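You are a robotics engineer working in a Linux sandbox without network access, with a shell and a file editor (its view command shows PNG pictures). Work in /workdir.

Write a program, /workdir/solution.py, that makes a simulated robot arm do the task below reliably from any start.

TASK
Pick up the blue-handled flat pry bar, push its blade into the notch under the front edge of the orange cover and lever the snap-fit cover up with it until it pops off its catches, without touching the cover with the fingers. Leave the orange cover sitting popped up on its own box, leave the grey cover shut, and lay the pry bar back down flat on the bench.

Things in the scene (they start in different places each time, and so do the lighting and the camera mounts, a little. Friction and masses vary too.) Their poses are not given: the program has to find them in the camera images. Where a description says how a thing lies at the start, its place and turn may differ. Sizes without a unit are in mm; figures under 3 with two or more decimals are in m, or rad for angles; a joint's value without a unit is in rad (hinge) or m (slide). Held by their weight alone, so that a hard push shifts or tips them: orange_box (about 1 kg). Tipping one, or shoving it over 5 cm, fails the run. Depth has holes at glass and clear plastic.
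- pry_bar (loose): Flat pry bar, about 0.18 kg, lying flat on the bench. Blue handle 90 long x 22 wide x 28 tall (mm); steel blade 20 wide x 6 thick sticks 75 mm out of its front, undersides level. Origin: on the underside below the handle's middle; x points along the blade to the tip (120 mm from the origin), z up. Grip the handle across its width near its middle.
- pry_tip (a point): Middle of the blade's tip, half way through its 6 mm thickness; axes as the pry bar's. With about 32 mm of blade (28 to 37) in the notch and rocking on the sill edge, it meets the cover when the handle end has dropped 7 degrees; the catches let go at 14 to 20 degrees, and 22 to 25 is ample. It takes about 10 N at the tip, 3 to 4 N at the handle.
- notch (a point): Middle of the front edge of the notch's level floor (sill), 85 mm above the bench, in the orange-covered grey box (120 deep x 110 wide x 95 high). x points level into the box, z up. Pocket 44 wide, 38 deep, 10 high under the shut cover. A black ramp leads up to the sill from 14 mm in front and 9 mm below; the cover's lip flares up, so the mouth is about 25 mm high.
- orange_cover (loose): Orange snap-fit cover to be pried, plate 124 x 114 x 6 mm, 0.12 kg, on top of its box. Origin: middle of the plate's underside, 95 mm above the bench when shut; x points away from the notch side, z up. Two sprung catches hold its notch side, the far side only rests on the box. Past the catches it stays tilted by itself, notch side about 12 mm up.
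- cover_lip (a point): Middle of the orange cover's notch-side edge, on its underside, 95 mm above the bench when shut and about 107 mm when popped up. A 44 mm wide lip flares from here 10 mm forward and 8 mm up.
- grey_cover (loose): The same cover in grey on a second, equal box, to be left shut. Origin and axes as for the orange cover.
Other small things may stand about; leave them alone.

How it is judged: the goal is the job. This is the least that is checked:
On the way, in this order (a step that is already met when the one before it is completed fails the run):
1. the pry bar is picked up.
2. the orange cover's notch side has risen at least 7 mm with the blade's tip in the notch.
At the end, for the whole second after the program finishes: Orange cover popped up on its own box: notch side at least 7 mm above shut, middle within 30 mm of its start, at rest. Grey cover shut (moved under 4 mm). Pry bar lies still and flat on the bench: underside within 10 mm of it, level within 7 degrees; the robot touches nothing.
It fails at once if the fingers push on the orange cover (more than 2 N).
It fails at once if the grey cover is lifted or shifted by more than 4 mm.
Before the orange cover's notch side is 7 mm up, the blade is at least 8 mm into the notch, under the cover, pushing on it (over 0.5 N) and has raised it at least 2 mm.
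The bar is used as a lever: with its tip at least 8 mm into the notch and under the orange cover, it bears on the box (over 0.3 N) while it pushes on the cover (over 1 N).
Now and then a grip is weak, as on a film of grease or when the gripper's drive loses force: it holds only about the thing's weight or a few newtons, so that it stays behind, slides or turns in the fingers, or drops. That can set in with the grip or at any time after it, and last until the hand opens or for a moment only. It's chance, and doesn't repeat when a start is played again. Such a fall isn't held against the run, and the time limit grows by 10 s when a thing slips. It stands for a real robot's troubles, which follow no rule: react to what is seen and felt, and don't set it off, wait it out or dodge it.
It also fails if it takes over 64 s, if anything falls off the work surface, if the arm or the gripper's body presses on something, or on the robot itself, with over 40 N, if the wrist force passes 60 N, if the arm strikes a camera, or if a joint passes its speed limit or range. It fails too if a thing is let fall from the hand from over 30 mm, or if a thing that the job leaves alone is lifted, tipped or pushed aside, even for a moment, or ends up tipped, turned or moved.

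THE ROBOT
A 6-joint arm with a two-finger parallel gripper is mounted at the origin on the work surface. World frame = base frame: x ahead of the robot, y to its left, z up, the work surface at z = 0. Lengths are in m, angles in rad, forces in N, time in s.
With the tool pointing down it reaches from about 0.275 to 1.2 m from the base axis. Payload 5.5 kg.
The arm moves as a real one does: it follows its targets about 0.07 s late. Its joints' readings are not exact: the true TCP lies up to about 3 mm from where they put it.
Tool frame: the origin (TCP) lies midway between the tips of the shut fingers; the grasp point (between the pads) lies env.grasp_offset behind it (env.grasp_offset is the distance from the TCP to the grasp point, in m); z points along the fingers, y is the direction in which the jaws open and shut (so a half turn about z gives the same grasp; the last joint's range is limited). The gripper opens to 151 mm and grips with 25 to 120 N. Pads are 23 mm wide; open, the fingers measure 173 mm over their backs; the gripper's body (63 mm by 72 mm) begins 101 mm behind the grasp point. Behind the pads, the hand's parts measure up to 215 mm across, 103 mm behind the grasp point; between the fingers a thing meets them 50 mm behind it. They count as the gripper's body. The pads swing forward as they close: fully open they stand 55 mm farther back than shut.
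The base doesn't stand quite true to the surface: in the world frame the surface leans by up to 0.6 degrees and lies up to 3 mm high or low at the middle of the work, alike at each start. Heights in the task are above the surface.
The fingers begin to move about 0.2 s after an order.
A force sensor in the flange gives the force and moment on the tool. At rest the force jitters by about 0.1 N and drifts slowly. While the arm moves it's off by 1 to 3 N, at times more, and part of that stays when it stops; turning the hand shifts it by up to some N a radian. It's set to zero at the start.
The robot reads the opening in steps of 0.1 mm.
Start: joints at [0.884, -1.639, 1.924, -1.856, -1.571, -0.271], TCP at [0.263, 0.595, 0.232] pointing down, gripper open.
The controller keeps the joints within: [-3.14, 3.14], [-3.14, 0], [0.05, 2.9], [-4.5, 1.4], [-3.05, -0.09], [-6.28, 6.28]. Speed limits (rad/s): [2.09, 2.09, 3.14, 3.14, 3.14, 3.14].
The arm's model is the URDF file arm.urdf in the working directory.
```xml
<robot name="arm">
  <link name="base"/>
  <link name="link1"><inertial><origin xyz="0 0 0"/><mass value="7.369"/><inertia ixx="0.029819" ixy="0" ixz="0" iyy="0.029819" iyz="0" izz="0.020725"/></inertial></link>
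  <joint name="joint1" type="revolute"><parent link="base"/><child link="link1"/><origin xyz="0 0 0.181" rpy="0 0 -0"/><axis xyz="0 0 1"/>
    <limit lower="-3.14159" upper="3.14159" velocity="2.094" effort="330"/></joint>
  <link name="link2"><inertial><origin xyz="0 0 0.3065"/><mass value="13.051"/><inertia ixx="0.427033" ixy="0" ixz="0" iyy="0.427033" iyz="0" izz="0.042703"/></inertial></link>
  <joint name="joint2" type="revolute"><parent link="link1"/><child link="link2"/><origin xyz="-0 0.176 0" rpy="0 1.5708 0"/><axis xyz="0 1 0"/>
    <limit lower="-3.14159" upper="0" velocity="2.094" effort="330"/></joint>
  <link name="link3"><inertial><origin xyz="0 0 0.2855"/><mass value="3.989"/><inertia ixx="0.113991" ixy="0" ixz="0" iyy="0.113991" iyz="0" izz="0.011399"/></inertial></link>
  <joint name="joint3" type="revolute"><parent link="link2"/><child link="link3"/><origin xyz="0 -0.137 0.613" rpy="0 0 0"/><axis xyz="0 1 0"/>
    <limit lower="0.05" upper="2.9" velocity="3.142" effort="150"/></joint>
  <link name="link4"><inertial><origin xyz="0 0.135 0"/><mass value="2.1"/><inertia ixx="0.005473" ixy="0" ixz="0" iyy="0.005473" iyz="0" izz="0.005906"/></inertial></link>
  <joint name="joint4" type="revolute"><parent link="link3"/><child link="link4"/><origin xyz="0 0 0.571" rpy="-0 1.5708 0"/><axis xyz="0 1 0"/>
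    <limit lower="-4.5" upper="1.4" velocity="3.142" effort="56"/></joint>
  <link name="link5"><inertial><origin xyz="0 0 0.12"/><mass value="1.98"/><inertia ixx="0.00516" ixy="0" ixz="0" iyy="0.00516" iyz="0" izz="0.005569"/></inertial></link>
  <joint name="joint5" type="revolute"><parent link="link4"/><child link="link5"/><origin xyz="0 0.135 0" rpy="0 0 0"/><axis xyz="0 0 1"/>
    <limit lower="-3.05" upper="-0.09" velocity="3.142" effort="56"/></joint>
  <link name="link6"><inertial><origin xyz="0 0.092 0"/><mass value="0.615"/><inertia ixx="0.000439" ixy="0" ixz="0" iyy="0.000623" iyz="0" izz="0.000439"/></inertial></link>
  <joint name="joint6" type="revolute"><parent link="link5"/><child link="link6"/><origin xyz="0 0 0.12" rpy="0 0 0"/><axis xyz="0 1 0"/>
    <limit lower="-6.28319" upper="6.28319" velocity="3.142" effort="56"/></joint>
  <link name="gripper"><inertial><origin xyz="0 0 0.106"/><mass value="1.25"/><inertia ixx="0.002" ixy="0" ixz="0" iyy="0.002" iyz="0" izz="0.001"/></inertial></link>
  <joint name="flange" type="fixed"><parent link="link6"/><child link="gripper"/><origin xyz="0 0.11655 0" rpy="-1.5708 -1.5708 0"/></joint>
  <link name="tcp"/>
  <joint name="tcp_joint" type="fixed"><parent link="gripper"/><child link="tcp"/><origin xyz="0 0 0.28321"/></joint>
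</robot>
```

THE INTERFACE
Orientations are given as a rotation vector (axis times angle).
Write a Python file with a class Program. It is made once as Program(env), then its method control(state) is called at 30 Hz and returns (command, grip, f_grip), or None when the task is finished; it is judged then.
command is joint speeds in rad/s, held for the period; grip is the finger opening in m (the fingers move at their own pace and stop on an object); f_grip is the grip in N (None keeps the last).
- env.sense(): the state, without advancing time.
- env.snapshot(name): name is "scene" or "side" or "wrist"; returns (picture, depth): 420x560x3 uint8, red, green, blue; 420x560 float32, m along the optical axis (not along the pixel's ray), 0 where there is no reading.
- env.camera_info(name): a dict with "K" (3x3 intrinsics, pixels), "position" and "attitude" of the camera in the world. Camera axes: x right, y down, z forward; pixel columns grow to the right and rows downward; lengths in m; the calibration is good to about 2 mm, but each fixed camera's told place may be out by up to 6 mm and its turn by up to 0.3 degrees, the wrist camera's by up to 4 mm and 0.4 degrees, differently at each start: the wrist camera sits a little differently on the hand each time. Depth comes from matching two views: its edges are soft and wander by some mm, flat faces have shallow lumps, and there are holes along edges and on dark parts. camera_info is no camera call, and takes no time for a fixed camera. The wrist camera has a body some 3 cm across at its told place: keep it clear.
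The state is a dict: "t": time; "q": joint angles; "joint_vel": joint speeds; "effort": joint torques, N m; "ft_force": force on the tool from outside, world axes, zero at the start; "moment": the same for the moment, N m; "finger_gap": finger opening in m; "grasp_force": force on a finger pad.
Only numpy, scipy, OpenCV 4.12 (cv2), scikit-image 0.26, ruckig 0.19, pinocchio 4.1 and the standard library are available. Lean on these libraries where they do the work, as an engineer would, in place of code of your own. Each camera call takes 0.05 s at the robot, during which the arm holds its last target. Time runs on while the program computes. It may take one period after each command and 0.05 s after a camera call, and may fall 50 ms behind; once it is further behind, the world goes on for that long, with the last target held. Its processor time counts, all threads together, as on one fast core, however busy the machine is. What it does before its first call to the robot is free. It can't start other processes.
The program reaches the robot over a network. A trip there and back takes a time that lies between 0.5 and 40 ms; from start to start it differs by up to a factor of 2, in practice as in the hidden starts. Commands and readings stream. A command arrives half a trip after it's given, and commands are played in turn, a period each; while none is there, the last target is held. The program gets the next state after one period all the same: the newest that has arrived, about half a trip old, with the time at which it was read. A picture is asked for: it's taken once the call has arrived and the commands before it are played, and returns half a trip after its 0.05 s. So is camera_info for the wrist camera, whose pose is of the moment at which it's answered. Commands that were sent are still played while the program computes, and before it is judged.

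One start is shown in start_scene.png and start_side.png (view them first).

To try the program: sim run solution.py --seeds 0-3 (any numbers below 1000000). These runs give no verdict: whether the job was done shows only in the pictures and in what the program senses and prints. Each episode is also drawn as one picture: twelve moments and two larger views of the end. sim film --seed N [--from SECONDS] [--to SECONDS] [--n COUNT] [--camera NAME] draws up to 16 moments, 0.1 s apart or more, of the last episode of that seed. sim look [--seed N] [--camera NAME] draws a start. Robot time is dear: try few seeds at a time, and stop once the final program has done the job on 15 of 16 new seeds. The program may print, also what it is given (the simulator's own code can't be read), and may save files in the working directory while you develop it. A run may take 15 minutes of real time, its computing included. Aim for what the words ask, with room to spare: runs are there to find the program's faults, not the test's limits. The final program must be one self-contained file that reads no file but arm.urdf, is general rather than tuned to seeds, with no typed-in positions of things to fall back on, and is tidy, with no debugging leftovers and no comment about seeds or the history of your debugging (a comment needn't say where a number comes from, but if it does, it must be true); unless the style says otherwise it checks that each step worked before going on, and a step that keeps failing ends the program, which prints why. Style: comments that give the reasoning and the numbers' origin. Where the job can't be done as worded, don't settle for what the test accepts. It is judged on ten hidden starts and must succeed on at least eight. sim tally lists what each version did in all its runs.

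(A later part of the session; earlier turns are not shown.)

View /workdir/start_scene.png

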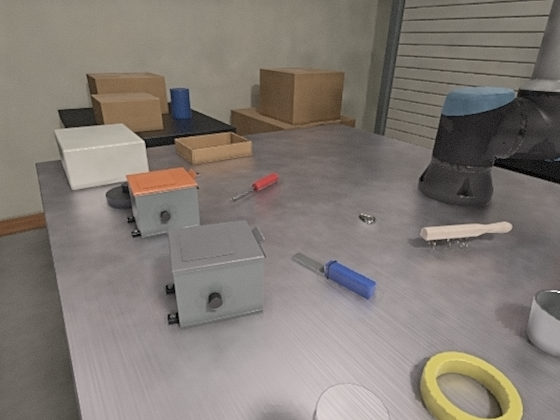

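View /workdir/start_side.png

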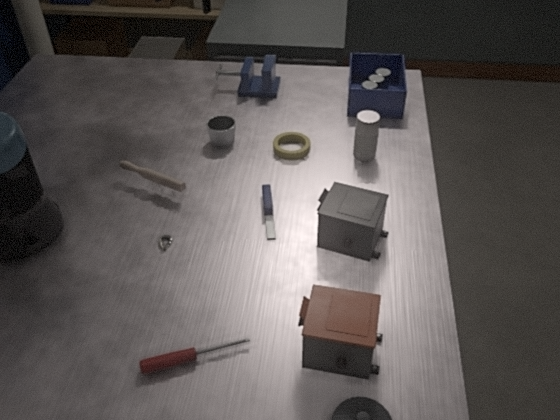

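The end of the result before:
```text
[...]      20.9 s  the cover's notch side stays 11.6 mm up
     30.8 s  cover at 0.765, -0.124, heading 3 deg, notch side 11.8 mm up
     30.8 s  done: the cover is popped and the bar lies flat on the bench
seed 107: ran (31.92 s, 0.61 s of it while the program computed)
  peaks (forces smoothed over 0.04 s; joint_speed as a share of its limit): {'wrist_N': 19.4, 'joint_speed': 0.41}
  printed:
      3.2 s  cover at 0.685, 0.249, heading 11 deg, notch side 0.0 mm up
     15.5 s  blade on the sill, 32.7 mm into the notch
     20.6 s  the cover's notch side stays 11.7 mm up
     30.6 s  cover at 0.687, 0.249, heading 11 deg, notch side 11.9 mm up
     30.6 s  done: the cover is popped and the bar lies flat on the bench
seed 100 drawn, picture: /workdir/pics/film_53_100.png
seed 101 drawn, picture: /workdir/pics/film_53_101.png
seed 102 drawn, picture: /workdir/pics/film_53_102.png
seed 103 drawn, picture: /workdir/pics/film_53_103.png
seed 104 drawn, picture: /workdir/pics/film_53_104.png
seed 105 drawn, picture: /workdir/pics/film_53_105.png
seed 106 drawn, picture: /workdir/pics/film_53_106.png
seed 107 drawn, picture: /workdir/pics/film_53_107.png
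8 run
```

```bash
cd /workdir; sim run solution.py --seeds 108-115 | grep -v drawn; python3 - <<'E'
import cv2,glob,numpy as np
for name,seeds in(('a',range(100,108)),('b',range(108,116))):
    t=[]
    for s in seeds:
        im=cv2.imread(sorted(glob.glob(f'pics/film_*_{s}.png'))[-1])
        x=np.hstack([cv2.resize(im[:225,:300],(480,360)),cv2.resize(im[450:675,900:],(480,360))]);cv2.putText(x,str(s),(400,30),0,1,(0,255,255),2);t.append(x)
    cv2.imwrite(f'dev/{name}.png',np.vstack([np.hstack(t[i:i+2]) for i in range(0,8,2)]))
E
```

View /workdir/dev/a.png

View /workdir/dev/b.png

```text
seed 108: ran (30.31 s, 0.59 s of it while the program computed)
  peaks (forces smoothed over 0.04 s; joint_speed as a share of its limit): {'wrist_N': 18.27, 'joint_speed': 0.33}
  printed:
      2.8 s  cover at 0.730, 0.083, heading 0 deg, notch side 0.0 mm up
     14.5 s  blade on the sill, 32.2 mm into the notch
     19.7 s  the cover's notch side stays 10.9 mm up
     28.9 s  cover at 0.733, 0.083, heading 0 deg, notch side 11.8 mm up
     28.9 s  done: the cover is popped and the bar lies flat on the bench
seed 109: ran (33.57 s, 0.6 s of it while the program computed)
  peaks (forces smoothed over 0.04 s; joint_speed as a share of its limit): {'wrist_N': 20.23, 'joint_speed': 0.68}
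  printed:
      3.4 s  cover at 0.721, -0.221, heading -0 deg, notch side 0.0 mm up
     16.6 s  blade on the sill, 32.2 mm into the notch
     21.7 s  the cover's notch side stays 11.6 mm up
     32.2 s  cover at 0.723, -0.221, heading -0 deg, notch side 11.9 mm up
     32.2 s  done: the cover is popped and the bar lies flat on the bench
seed 110: ran (33.67 s, 0.61 s of it while the program computed)
  peaks (forces smoothed over 0.04 s; joint_speed as a share of its limit): {'wrist_N': 17.89, 'joint_speed': 0.72}
  printed:
      3.1 s  cover at 0.662, -0.124, heading 4 deg, notch side 0.0 mm up
     16.6 s  blade on the sill, 32.4 mm into the notch
     21.6 s  the cover's notch side stays 11.3 mm up
     32.3 s  cover at 0.664, -0.124, heading 4 deg, notch side 12.0 mm up
     32.3 s  done: the cover is popped and the bar lies flat on the bench
seed 111: ran (33.02 s, 0.62 s of it while the program computed)
  peaks (forces smoothed over 0.04 s; joint_speed as a share of its limit): {'wrist_N': 18.21, 'joint_speed': 0.67}
  printed:
      3.5 s  cover at 0.679, 0.070, heading 9 deg, notch side 0.0 mm up
     16.4 s  blade on the sill, 32.8 mm into the notch
     21.5 s  the cover's notch side stays 11.8 mm up
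     31.6 s  cover at 0.682, 0.071, heading 9 deg, notch side 11.9 mm up
     31.6 s  done: the cover is popped and the bar lies flat on the bench
seed 112: ran (39.4 s, 0.78 s of it while the program computed)
  peaks (forces smoothed over 0.04 s; joint_speed as a share of its limit): {'wrist_N': 18.94, 'joint_speed': 0.56}
  printed:
      2.3 s  cover at 0.609, 0.238, heading -8 deg, notch side 0.0 mm up
      8.4 s  setback: the grip is not firm (pad force 12 N)
     21.7 s  blade on the sill, 33.0 mm into the notch
     26.8 s  the cover's notch side stays 11.4 mm up
     38.0 s  cover at 0.611, 0.237, heading -8 deg, notch side 12.0 mm up
     38.0 s  done: the cover is popped and the bar lies flat on the bench
seed 113: ran (31.9 s, 0.44 s of it while the program computed)
  peaks (forces smoothed over 0.04 s; joint_speed as a share of its limit): {'wrist_N': 18.79, 'joint_speed': 0.55}
  printed:
      2.7 s  cover at 0.737, 0.146, heading 7 deg, notch side 0.0 mm up
     15.3 s  blade on the sill, 33.0 mm into the notch
     20.4 s  the cover's notch side stays 12.3 mm up
     30.5 s  cover at 0.739, 0.147, heading 7 deg, notch side 12.1 mm up
     30.5 s  done: the cover is popped and the bar lies flat on the bench
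seed 114: ran (34.81 s, 0.54 s of it while the program computed)
  peaks (forces smoothed over 0.04 s; joint_speed as a share of its limit): {'wrist_N': 15.9, 'joint_speed': 0.63}
  printed:
      3.9 s  cover at 0.691, -0.066, heading 10 deg, notch side 0.0 mm up
     17.4 s  blade on the sill, 33.0 mm into the notch
     22.5 s  the cover's notch side stays 11.7 mm up
     33.4 s  cover at 0.692, -0.066, heading 10 deg, notch side 11.9 mm up
     33.4 s  done: the cover is popped and the bar lies flat on the bench
seed 115: ran (36.02 s, 0.53 s of it while the program computed)
  peaks (forces smoothed over 0.04 s; joint_speed as a share of its limit): {'wrist_N': 17.64, 'joint_speed': 0.6}
  printed:
      4.4 s  cover at 0.674, -0.276, heading 12 deg, notch side 0.0 mm up
     18.3 s  blade on the sill, 32.5 mm into the notch
     23.4 s  the cover's notch side stays 11.7 mm up
     34.6 s  cover at 0.675, -0.276, heading 13 deg, notch side 11.9 mm up
     34.6 s  done: the cover is popped and the bar lies flat on the bench
8 run
```

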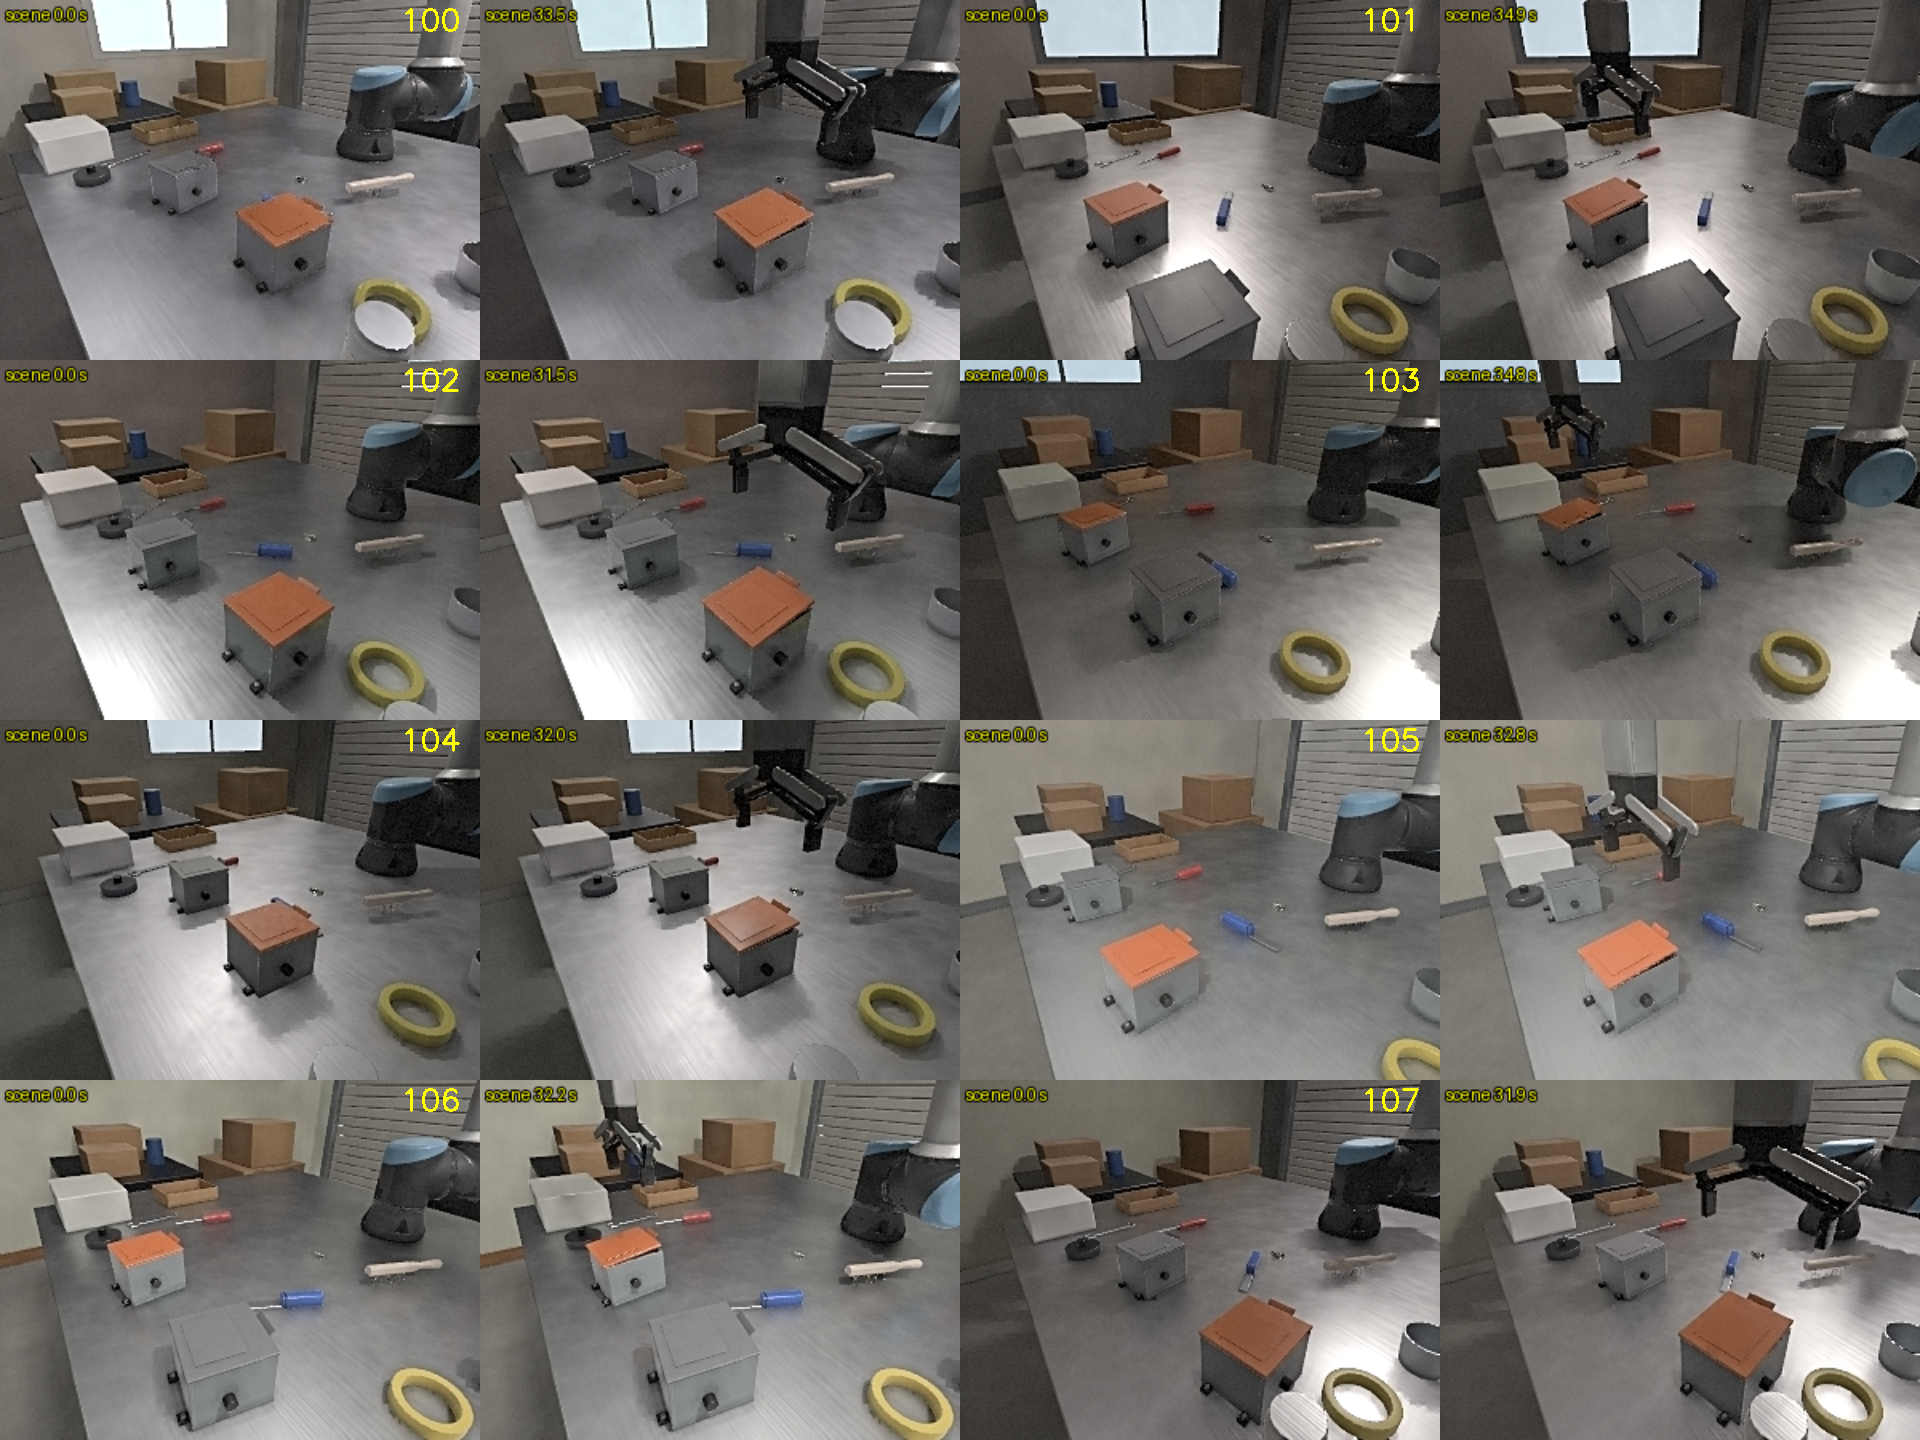

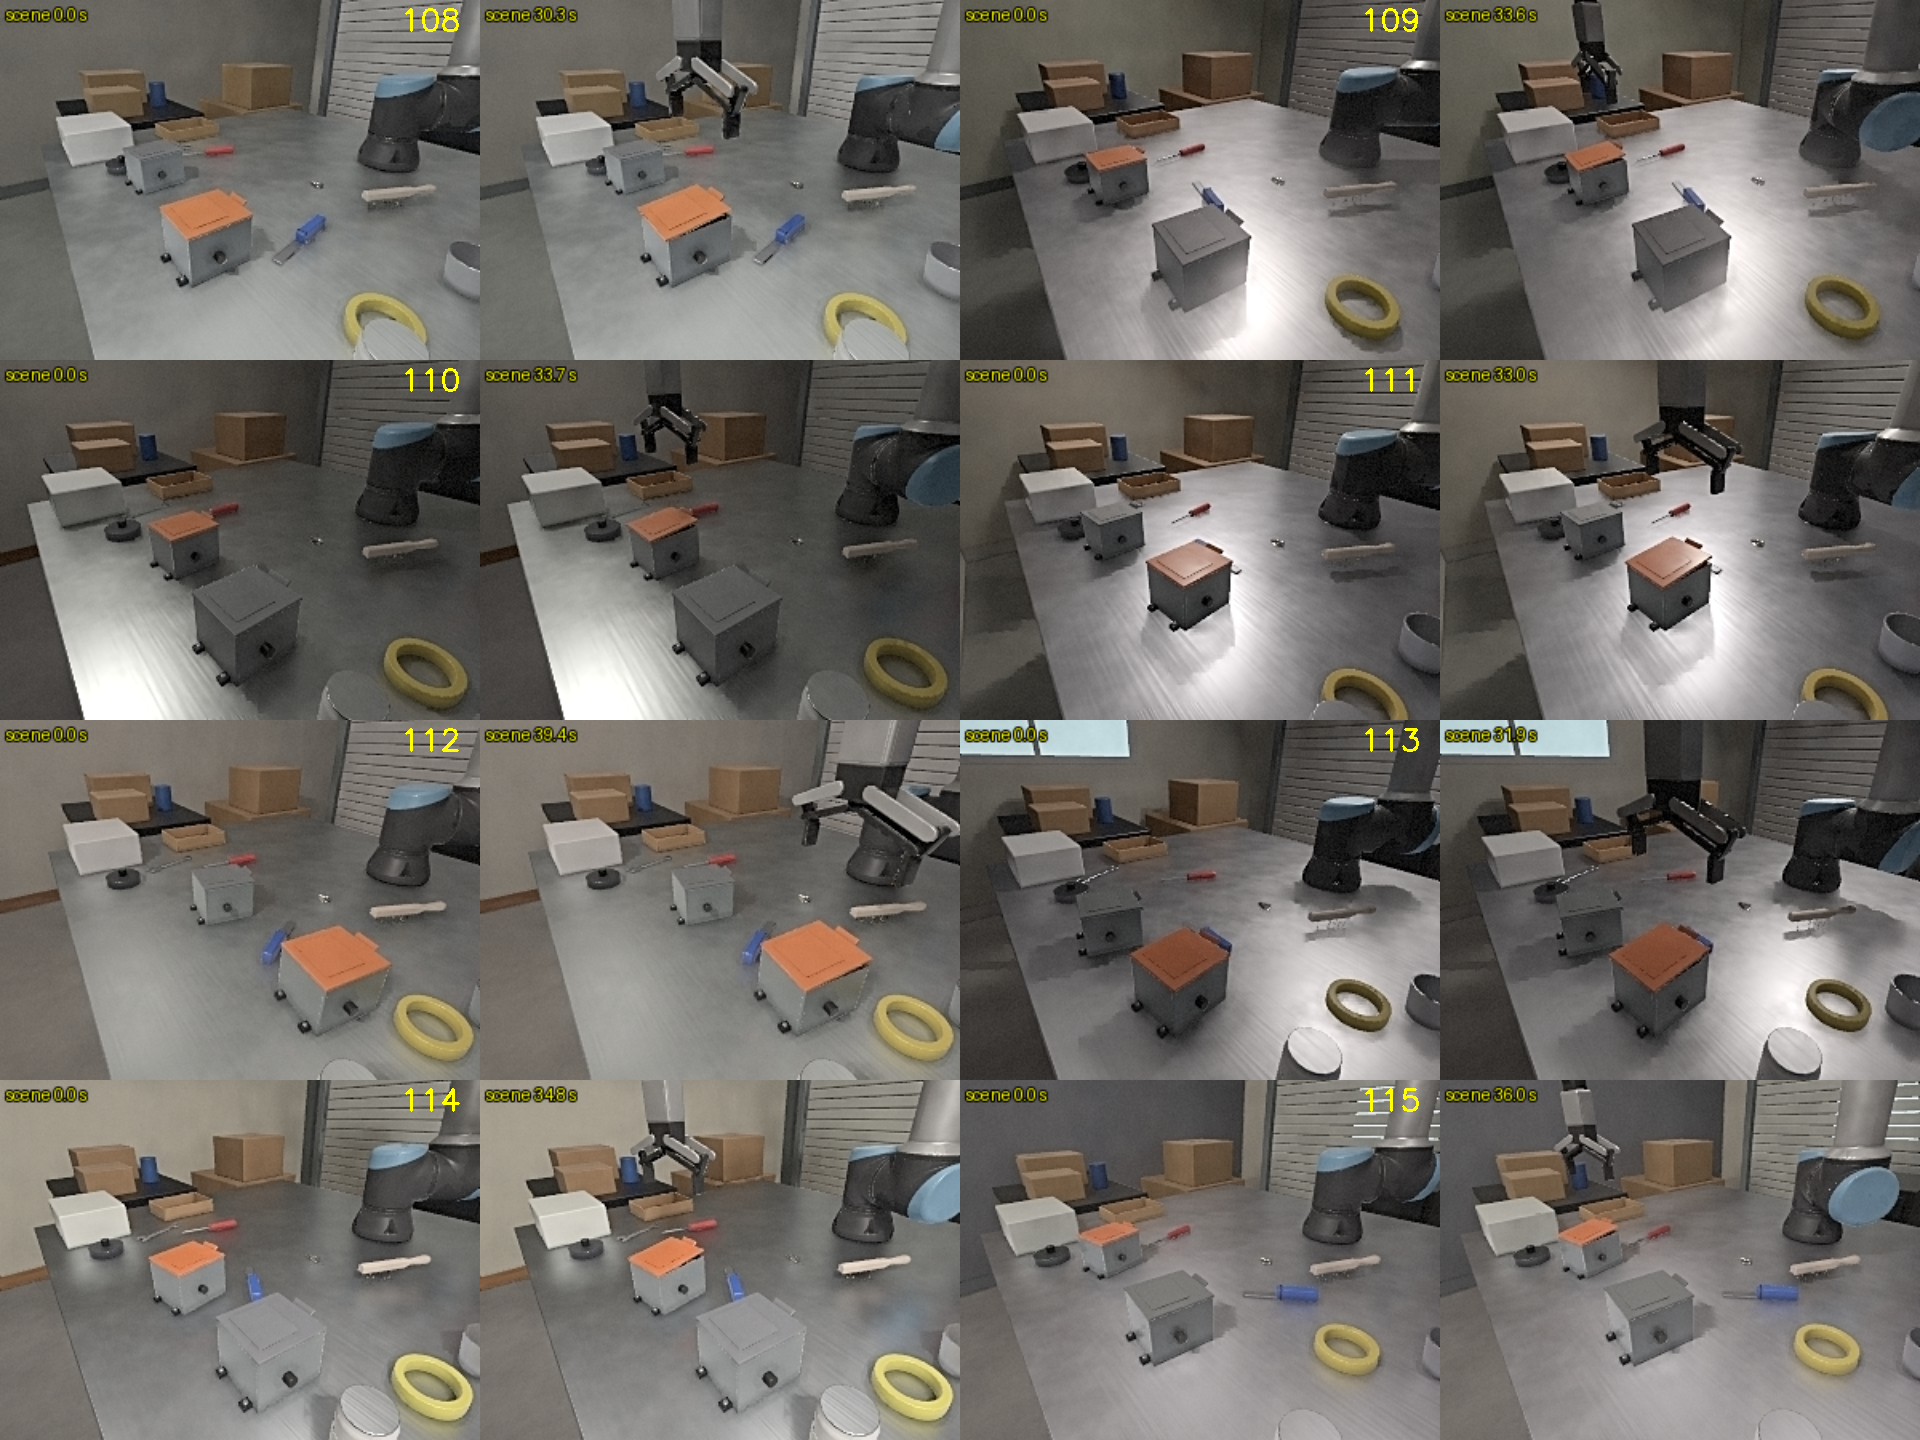

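```bash
cd /workdir; sim tally | tail -40; grep -n -i "seed\|debug\|pickle" solution.py; wc -l solution.py
```

```text
versions 1-8: 26 runs
version 9, dev/rec.py: 6 runs, on seeds 9-14; peak wrist force 20 N, highest fall 0 mm, largest shift of a thing to be left alone 8 mm
version 10, dev/roll.py: 2 runs, on seeds 5-6; peak wrist force 22 N, highest fall 1 mm, largest shift of a thing to be left alone 0 mm
version 11, dev/roll.py: 2 runs, on seeds 5-6; peak wrist force 47 N, highest fall 1 mm, largest shift of a thing to be left alone 0 mm
version 12, dev/inj_14.py: 1 runs, on seeds 14; peak wrist force 17 N, highest fall 97 mm, largest shift of a thing to be left alone 7 mm
version 13, dev/inj_1.py: 1 runs, on seeds 1; peak wrist force 18 N, highest fall 8 mm, largest shift of a thing to be left alone 7 mm
version 14, dev/inj_8.py: 1 runs, on seeds 8; peak wrist force 23 N, highest fall 114 mm, largest shift of a thing to be left alone 8 mm
version 15, dev/inj_5.py: 1 runs, on seeds 5; peak wrist force 21 N, highest fall 112 mm, largest shift of a thing to be left alone 43 mm
version 16, dev/inj_6.py: 1 runs, on seeds 6; peak wrist force 19 N, highest fall 19 mm, largest shift of a thing to be left alone 7 mm
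version 17, dev/inj_1.py: 1 runs, on seeds 1; peak wrist force 18 N, highest fall 7 mm, largest shift of a thing to be left alone 7 mm
version 18, dev/inj_5.py: 1 runs, on seeds 5; peak wrist force 23 N, highest fall 101 mm, largest shift of a thing to be left alone 54 mm
version 19, dev/inj_13.py: 2 runs, on seeds 10,13; peak wrist force 25 N, highest fall 1 mm, largest shift of a thing to be left alone 0 mm
version 20, solution.py as it stands: 16 runs, on seeds 100-115; peak wrist force 22 N, highest fall 0 mm, largest shift of a thing to be left alone 8 mm
864 solution.py
```

```bash
cd /workdir; sim tally solution.py; sim tally dev/probe2.py; ls pics | grep "_5.png"; sim film --seed 5 --from 10 --to 45 --n 16 --camera side; cp $(ls -t pics/part_*_5.png | head -1) dev/s5.png
python3 - <<'E'
import cv2,glob,numpy as np
t=[]
for s in (100,102,105,107,108,112):
    im=cv2.imread(sorted(glob.glob(f'pics/film_*_{s}.png'))[-1])
    a,b=[cv2.cvtColor(x,cv2.COLOR_BGR2GRAY).astype('f4') for x in (im[:225,:300],im[450:675,900:])]
    a,b=[np.clip(128+2.5*(x-cv2.GaussianBlur(x,(0,0),6)),0,255) for x in (a,b)]
    t.append(cv2.resize(np.dstack([a,a,b]).astype('u1'),None,fx=2.2,fy=2.2,interpolation=cv2.INTER_CUBIC))
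cv2.imwrite('dev/o.png',np.vstack([np.hstack(t[:3]),np.hstack(t[3:])]))
E
```

View /workdir/dev/o.png

View /workdir/dev/s5.png

```text
versions 1-8: 26 runs
version 9, dev/rec.py: 6 runs, on seeds 9-14; peak wrist force 20 N, highest fall 0 mm, largest shift of a thing to be left alone 8 mm
version 10, dev/roll.py: 2 runs, on seeds 5-6; peak wrist force 22 N, highest fall 1 mm, largest shift of a thing to be left alone 0 mm
version 11, dev/roll.py: 2 runs, on seeds 5-6; peak wrist force 47 N, highest fall 1 mm, largest shift of a thing to be left alone 0 mm
version 12, dev/inj_14.py: 1 runs, on seeds 14; peak wrist force 17 N, highest fall 97 mm, largest shift of a thing to be left alone 7 mm
version 13, dev/inj_1.py: 1 runs, on seeds 1; peak wrist force 18 N, highest fall 8 mm, largest shift of a thing to be left alone 7 mm
version 14, dev/inj_8.py: 1 runs, on seeds 8; peak wrist force 23 N, highest fall 114 mm, largest shift of a thing to be left alone 8 mm
version 15, dev/inj_5.py: 1 runs, on seeds 5; peak wrist force 21 N, highest fall 112 mm, largest shift of a thing to be left alone 43 mm
version 16, dev/inj_6.py: 1 runs, on seeds 6; peak wrist force 19 N, highest fall 19 mm, largest shift of a thing to be left alone 7 mm
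version 17, dev/inj_1.py: 1 runs, on seeds 1; peak wrist force 18 N, highest fall 7 mm, largest shift of a thing to be left alone 7 mm
version 18, dev/inj_5.py: 1 runs, on seeds 5; peak wrist force 23 N, highest fall 101 mm, largest shift of a thing to be left alone 54 mm
version 19, dev/inj_13.py: 2 runs, on seeds 10,13; peak wrist force 25 N, highest fall 1 mm, largest shift of a thing to be left alone 0 mm
version 20, solution.py as it stands: 16 runs, on seeds 100-115; peak wrist force 22 N, highest fall 0 mm, largest shift of a thing to be left alone 8 mm
versions 1-8: 26 runs
version 9, dev/rec.py: 6 runs, on seeds 9-14; peak wrist force 20 N, highest fall 0 mm, largest shift of a thing to be left alone 8 mm
version 10, dev/roll.py: 2 runs, on seeds 5-6; peak wrist force 22 N, highest fall 1 mm, largest shift of a thing to be left alone 0 mm
version 11, dev/roll.py: 2 runs, on seeds 5-6; peak wrist force 47 N, highest fall 1 mm, largest shift of a thing to be left alone 0 mm
version 12, dev/inj_14.py: 1 runs, on seeds 14; peak wrist force 17 N, highest fall 97 mm, largest shift of a thing to be left alone 7 mm
version 13, dev/inj_1.py: 1 runs, on seeds 1; peak wrist force 18 N, highest fall 8 mm, largest shift of a thing to be left alone 7 mm
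version 14, dev/inj_8.py: 1 runs, on seeds 8; peak wrist force 23 N, highest fall 114 mm, largest shift of a thing to be left alone 8 mm
version 15, dev/inj_5.py: 1 runs, on seeds 5; peak wrist force 21 N, highest fall 112 mm, largest shift of a thing to be left alone 43 mm
version 16, dev/inj_6.py: 1 runs, on seeds 6; peak wrist force 19 N, highest fall 19 mm, largest shift of a thing to be left alone 7 mm
version 17, dev/inj_1.py: 1 runs, on seeds 1; peak wrist force 18 N, highest fall 7 mm, largest shift of a thing to be left alone 7 mm
version 18, dev/inj_5.py: 1 runs, on seeds 5; peak wrist force 23 N, highest fall 101 mm, largest shift of a thing to be left alone 54 mm
version 19, dev/inj_13.py: 2 runs, on seeds 10,13; peak wrist force 25 N, highest fall 1 mm, largest shift of a thing to be left alone 0 mm
version 20, solution.py: 16 runs, on seeds 100-115; peak wrist force 22 N, highest fall 0 mm, largest shift of a thing to be left alone 8 mm
film_23_5.png
film_34_5.png
film_36_5.png
film_40_5.png
film_43_5.png
part_0_5.png
part_1_5.png
part_2_5.png
part_4_5.png
picture: /workdir/pics/part_5_5.png
```

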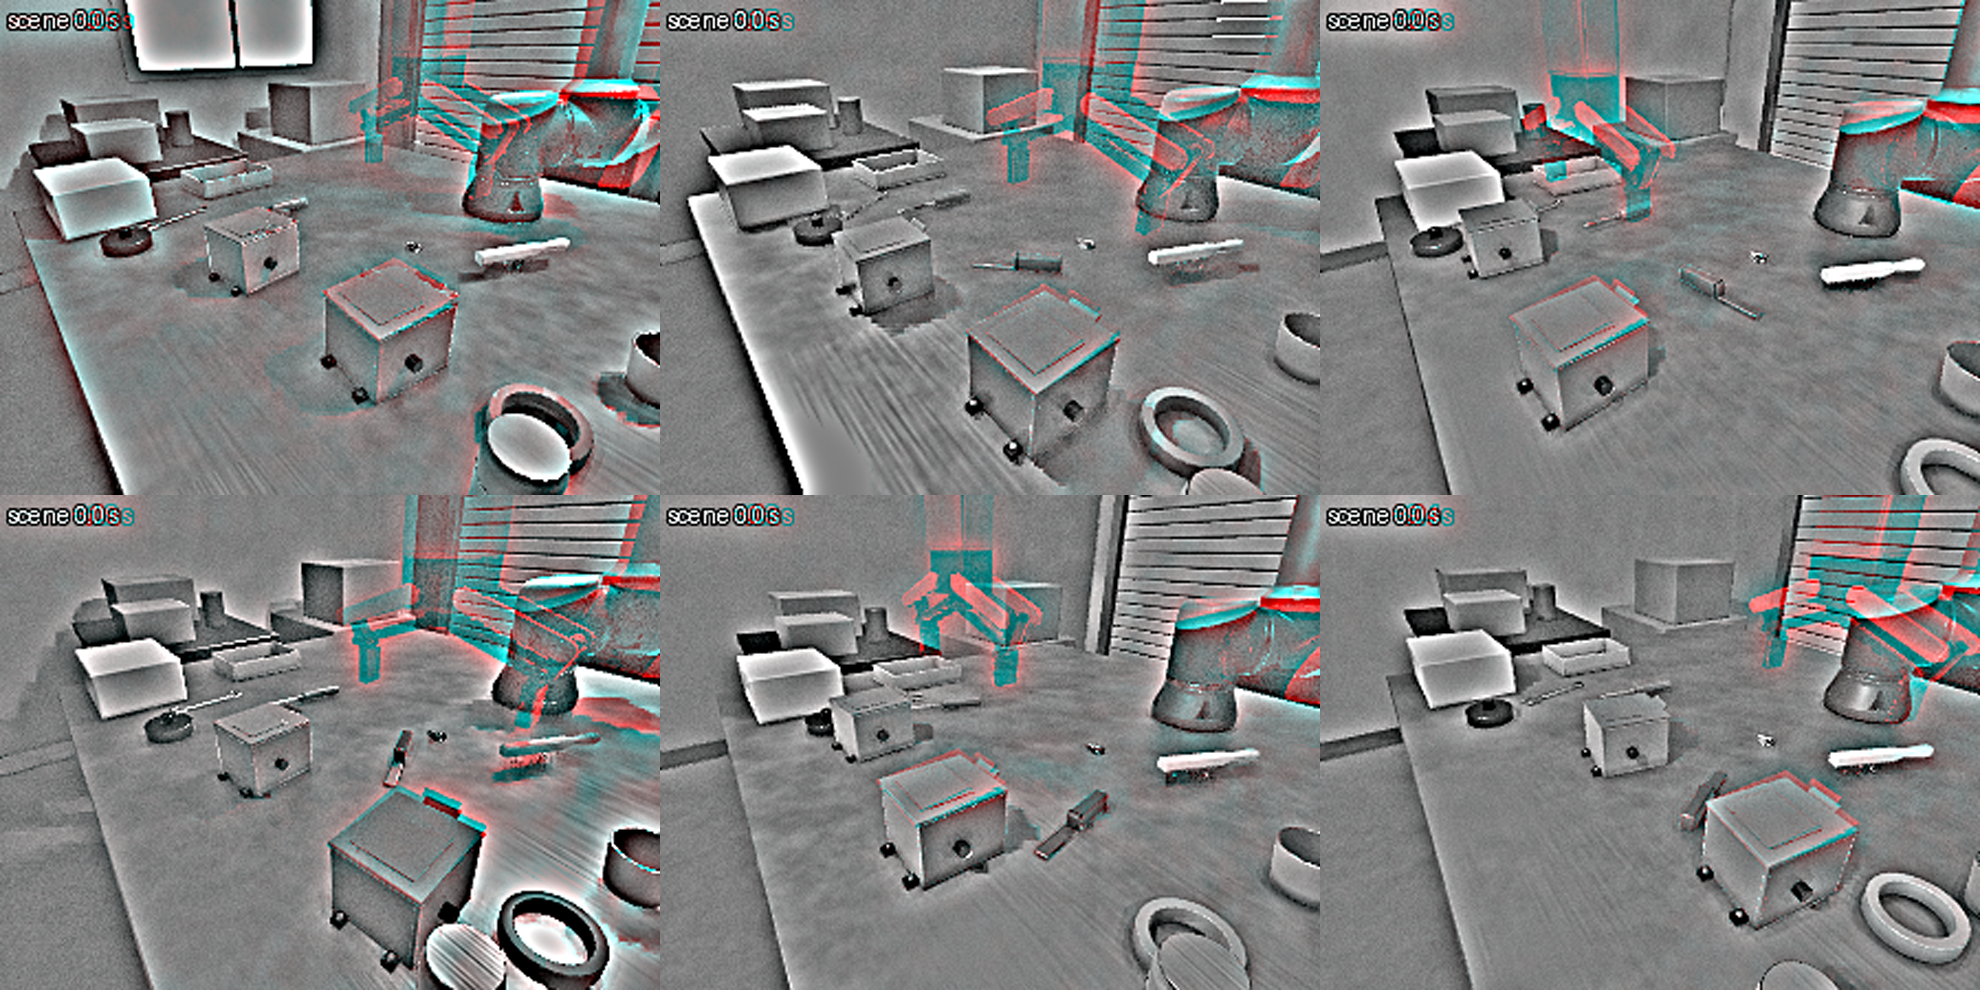

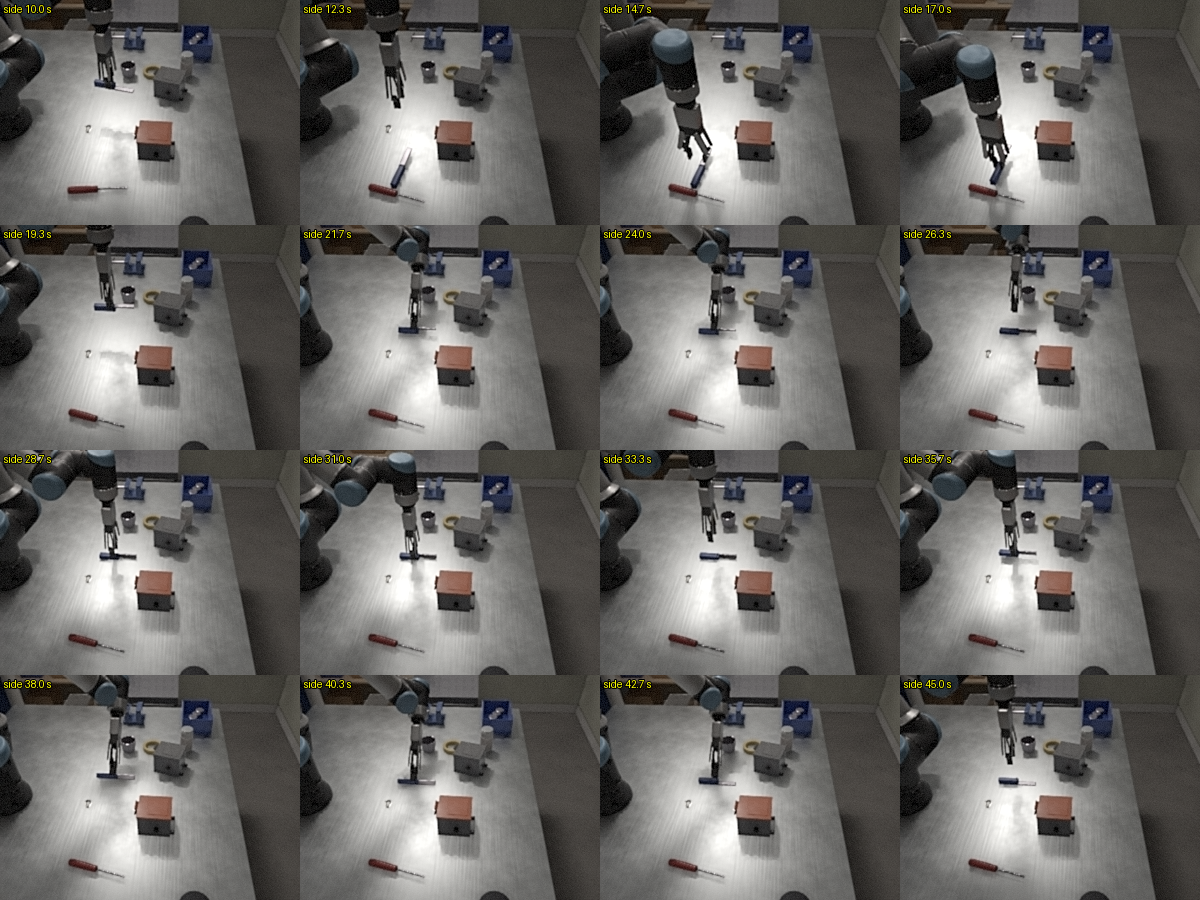

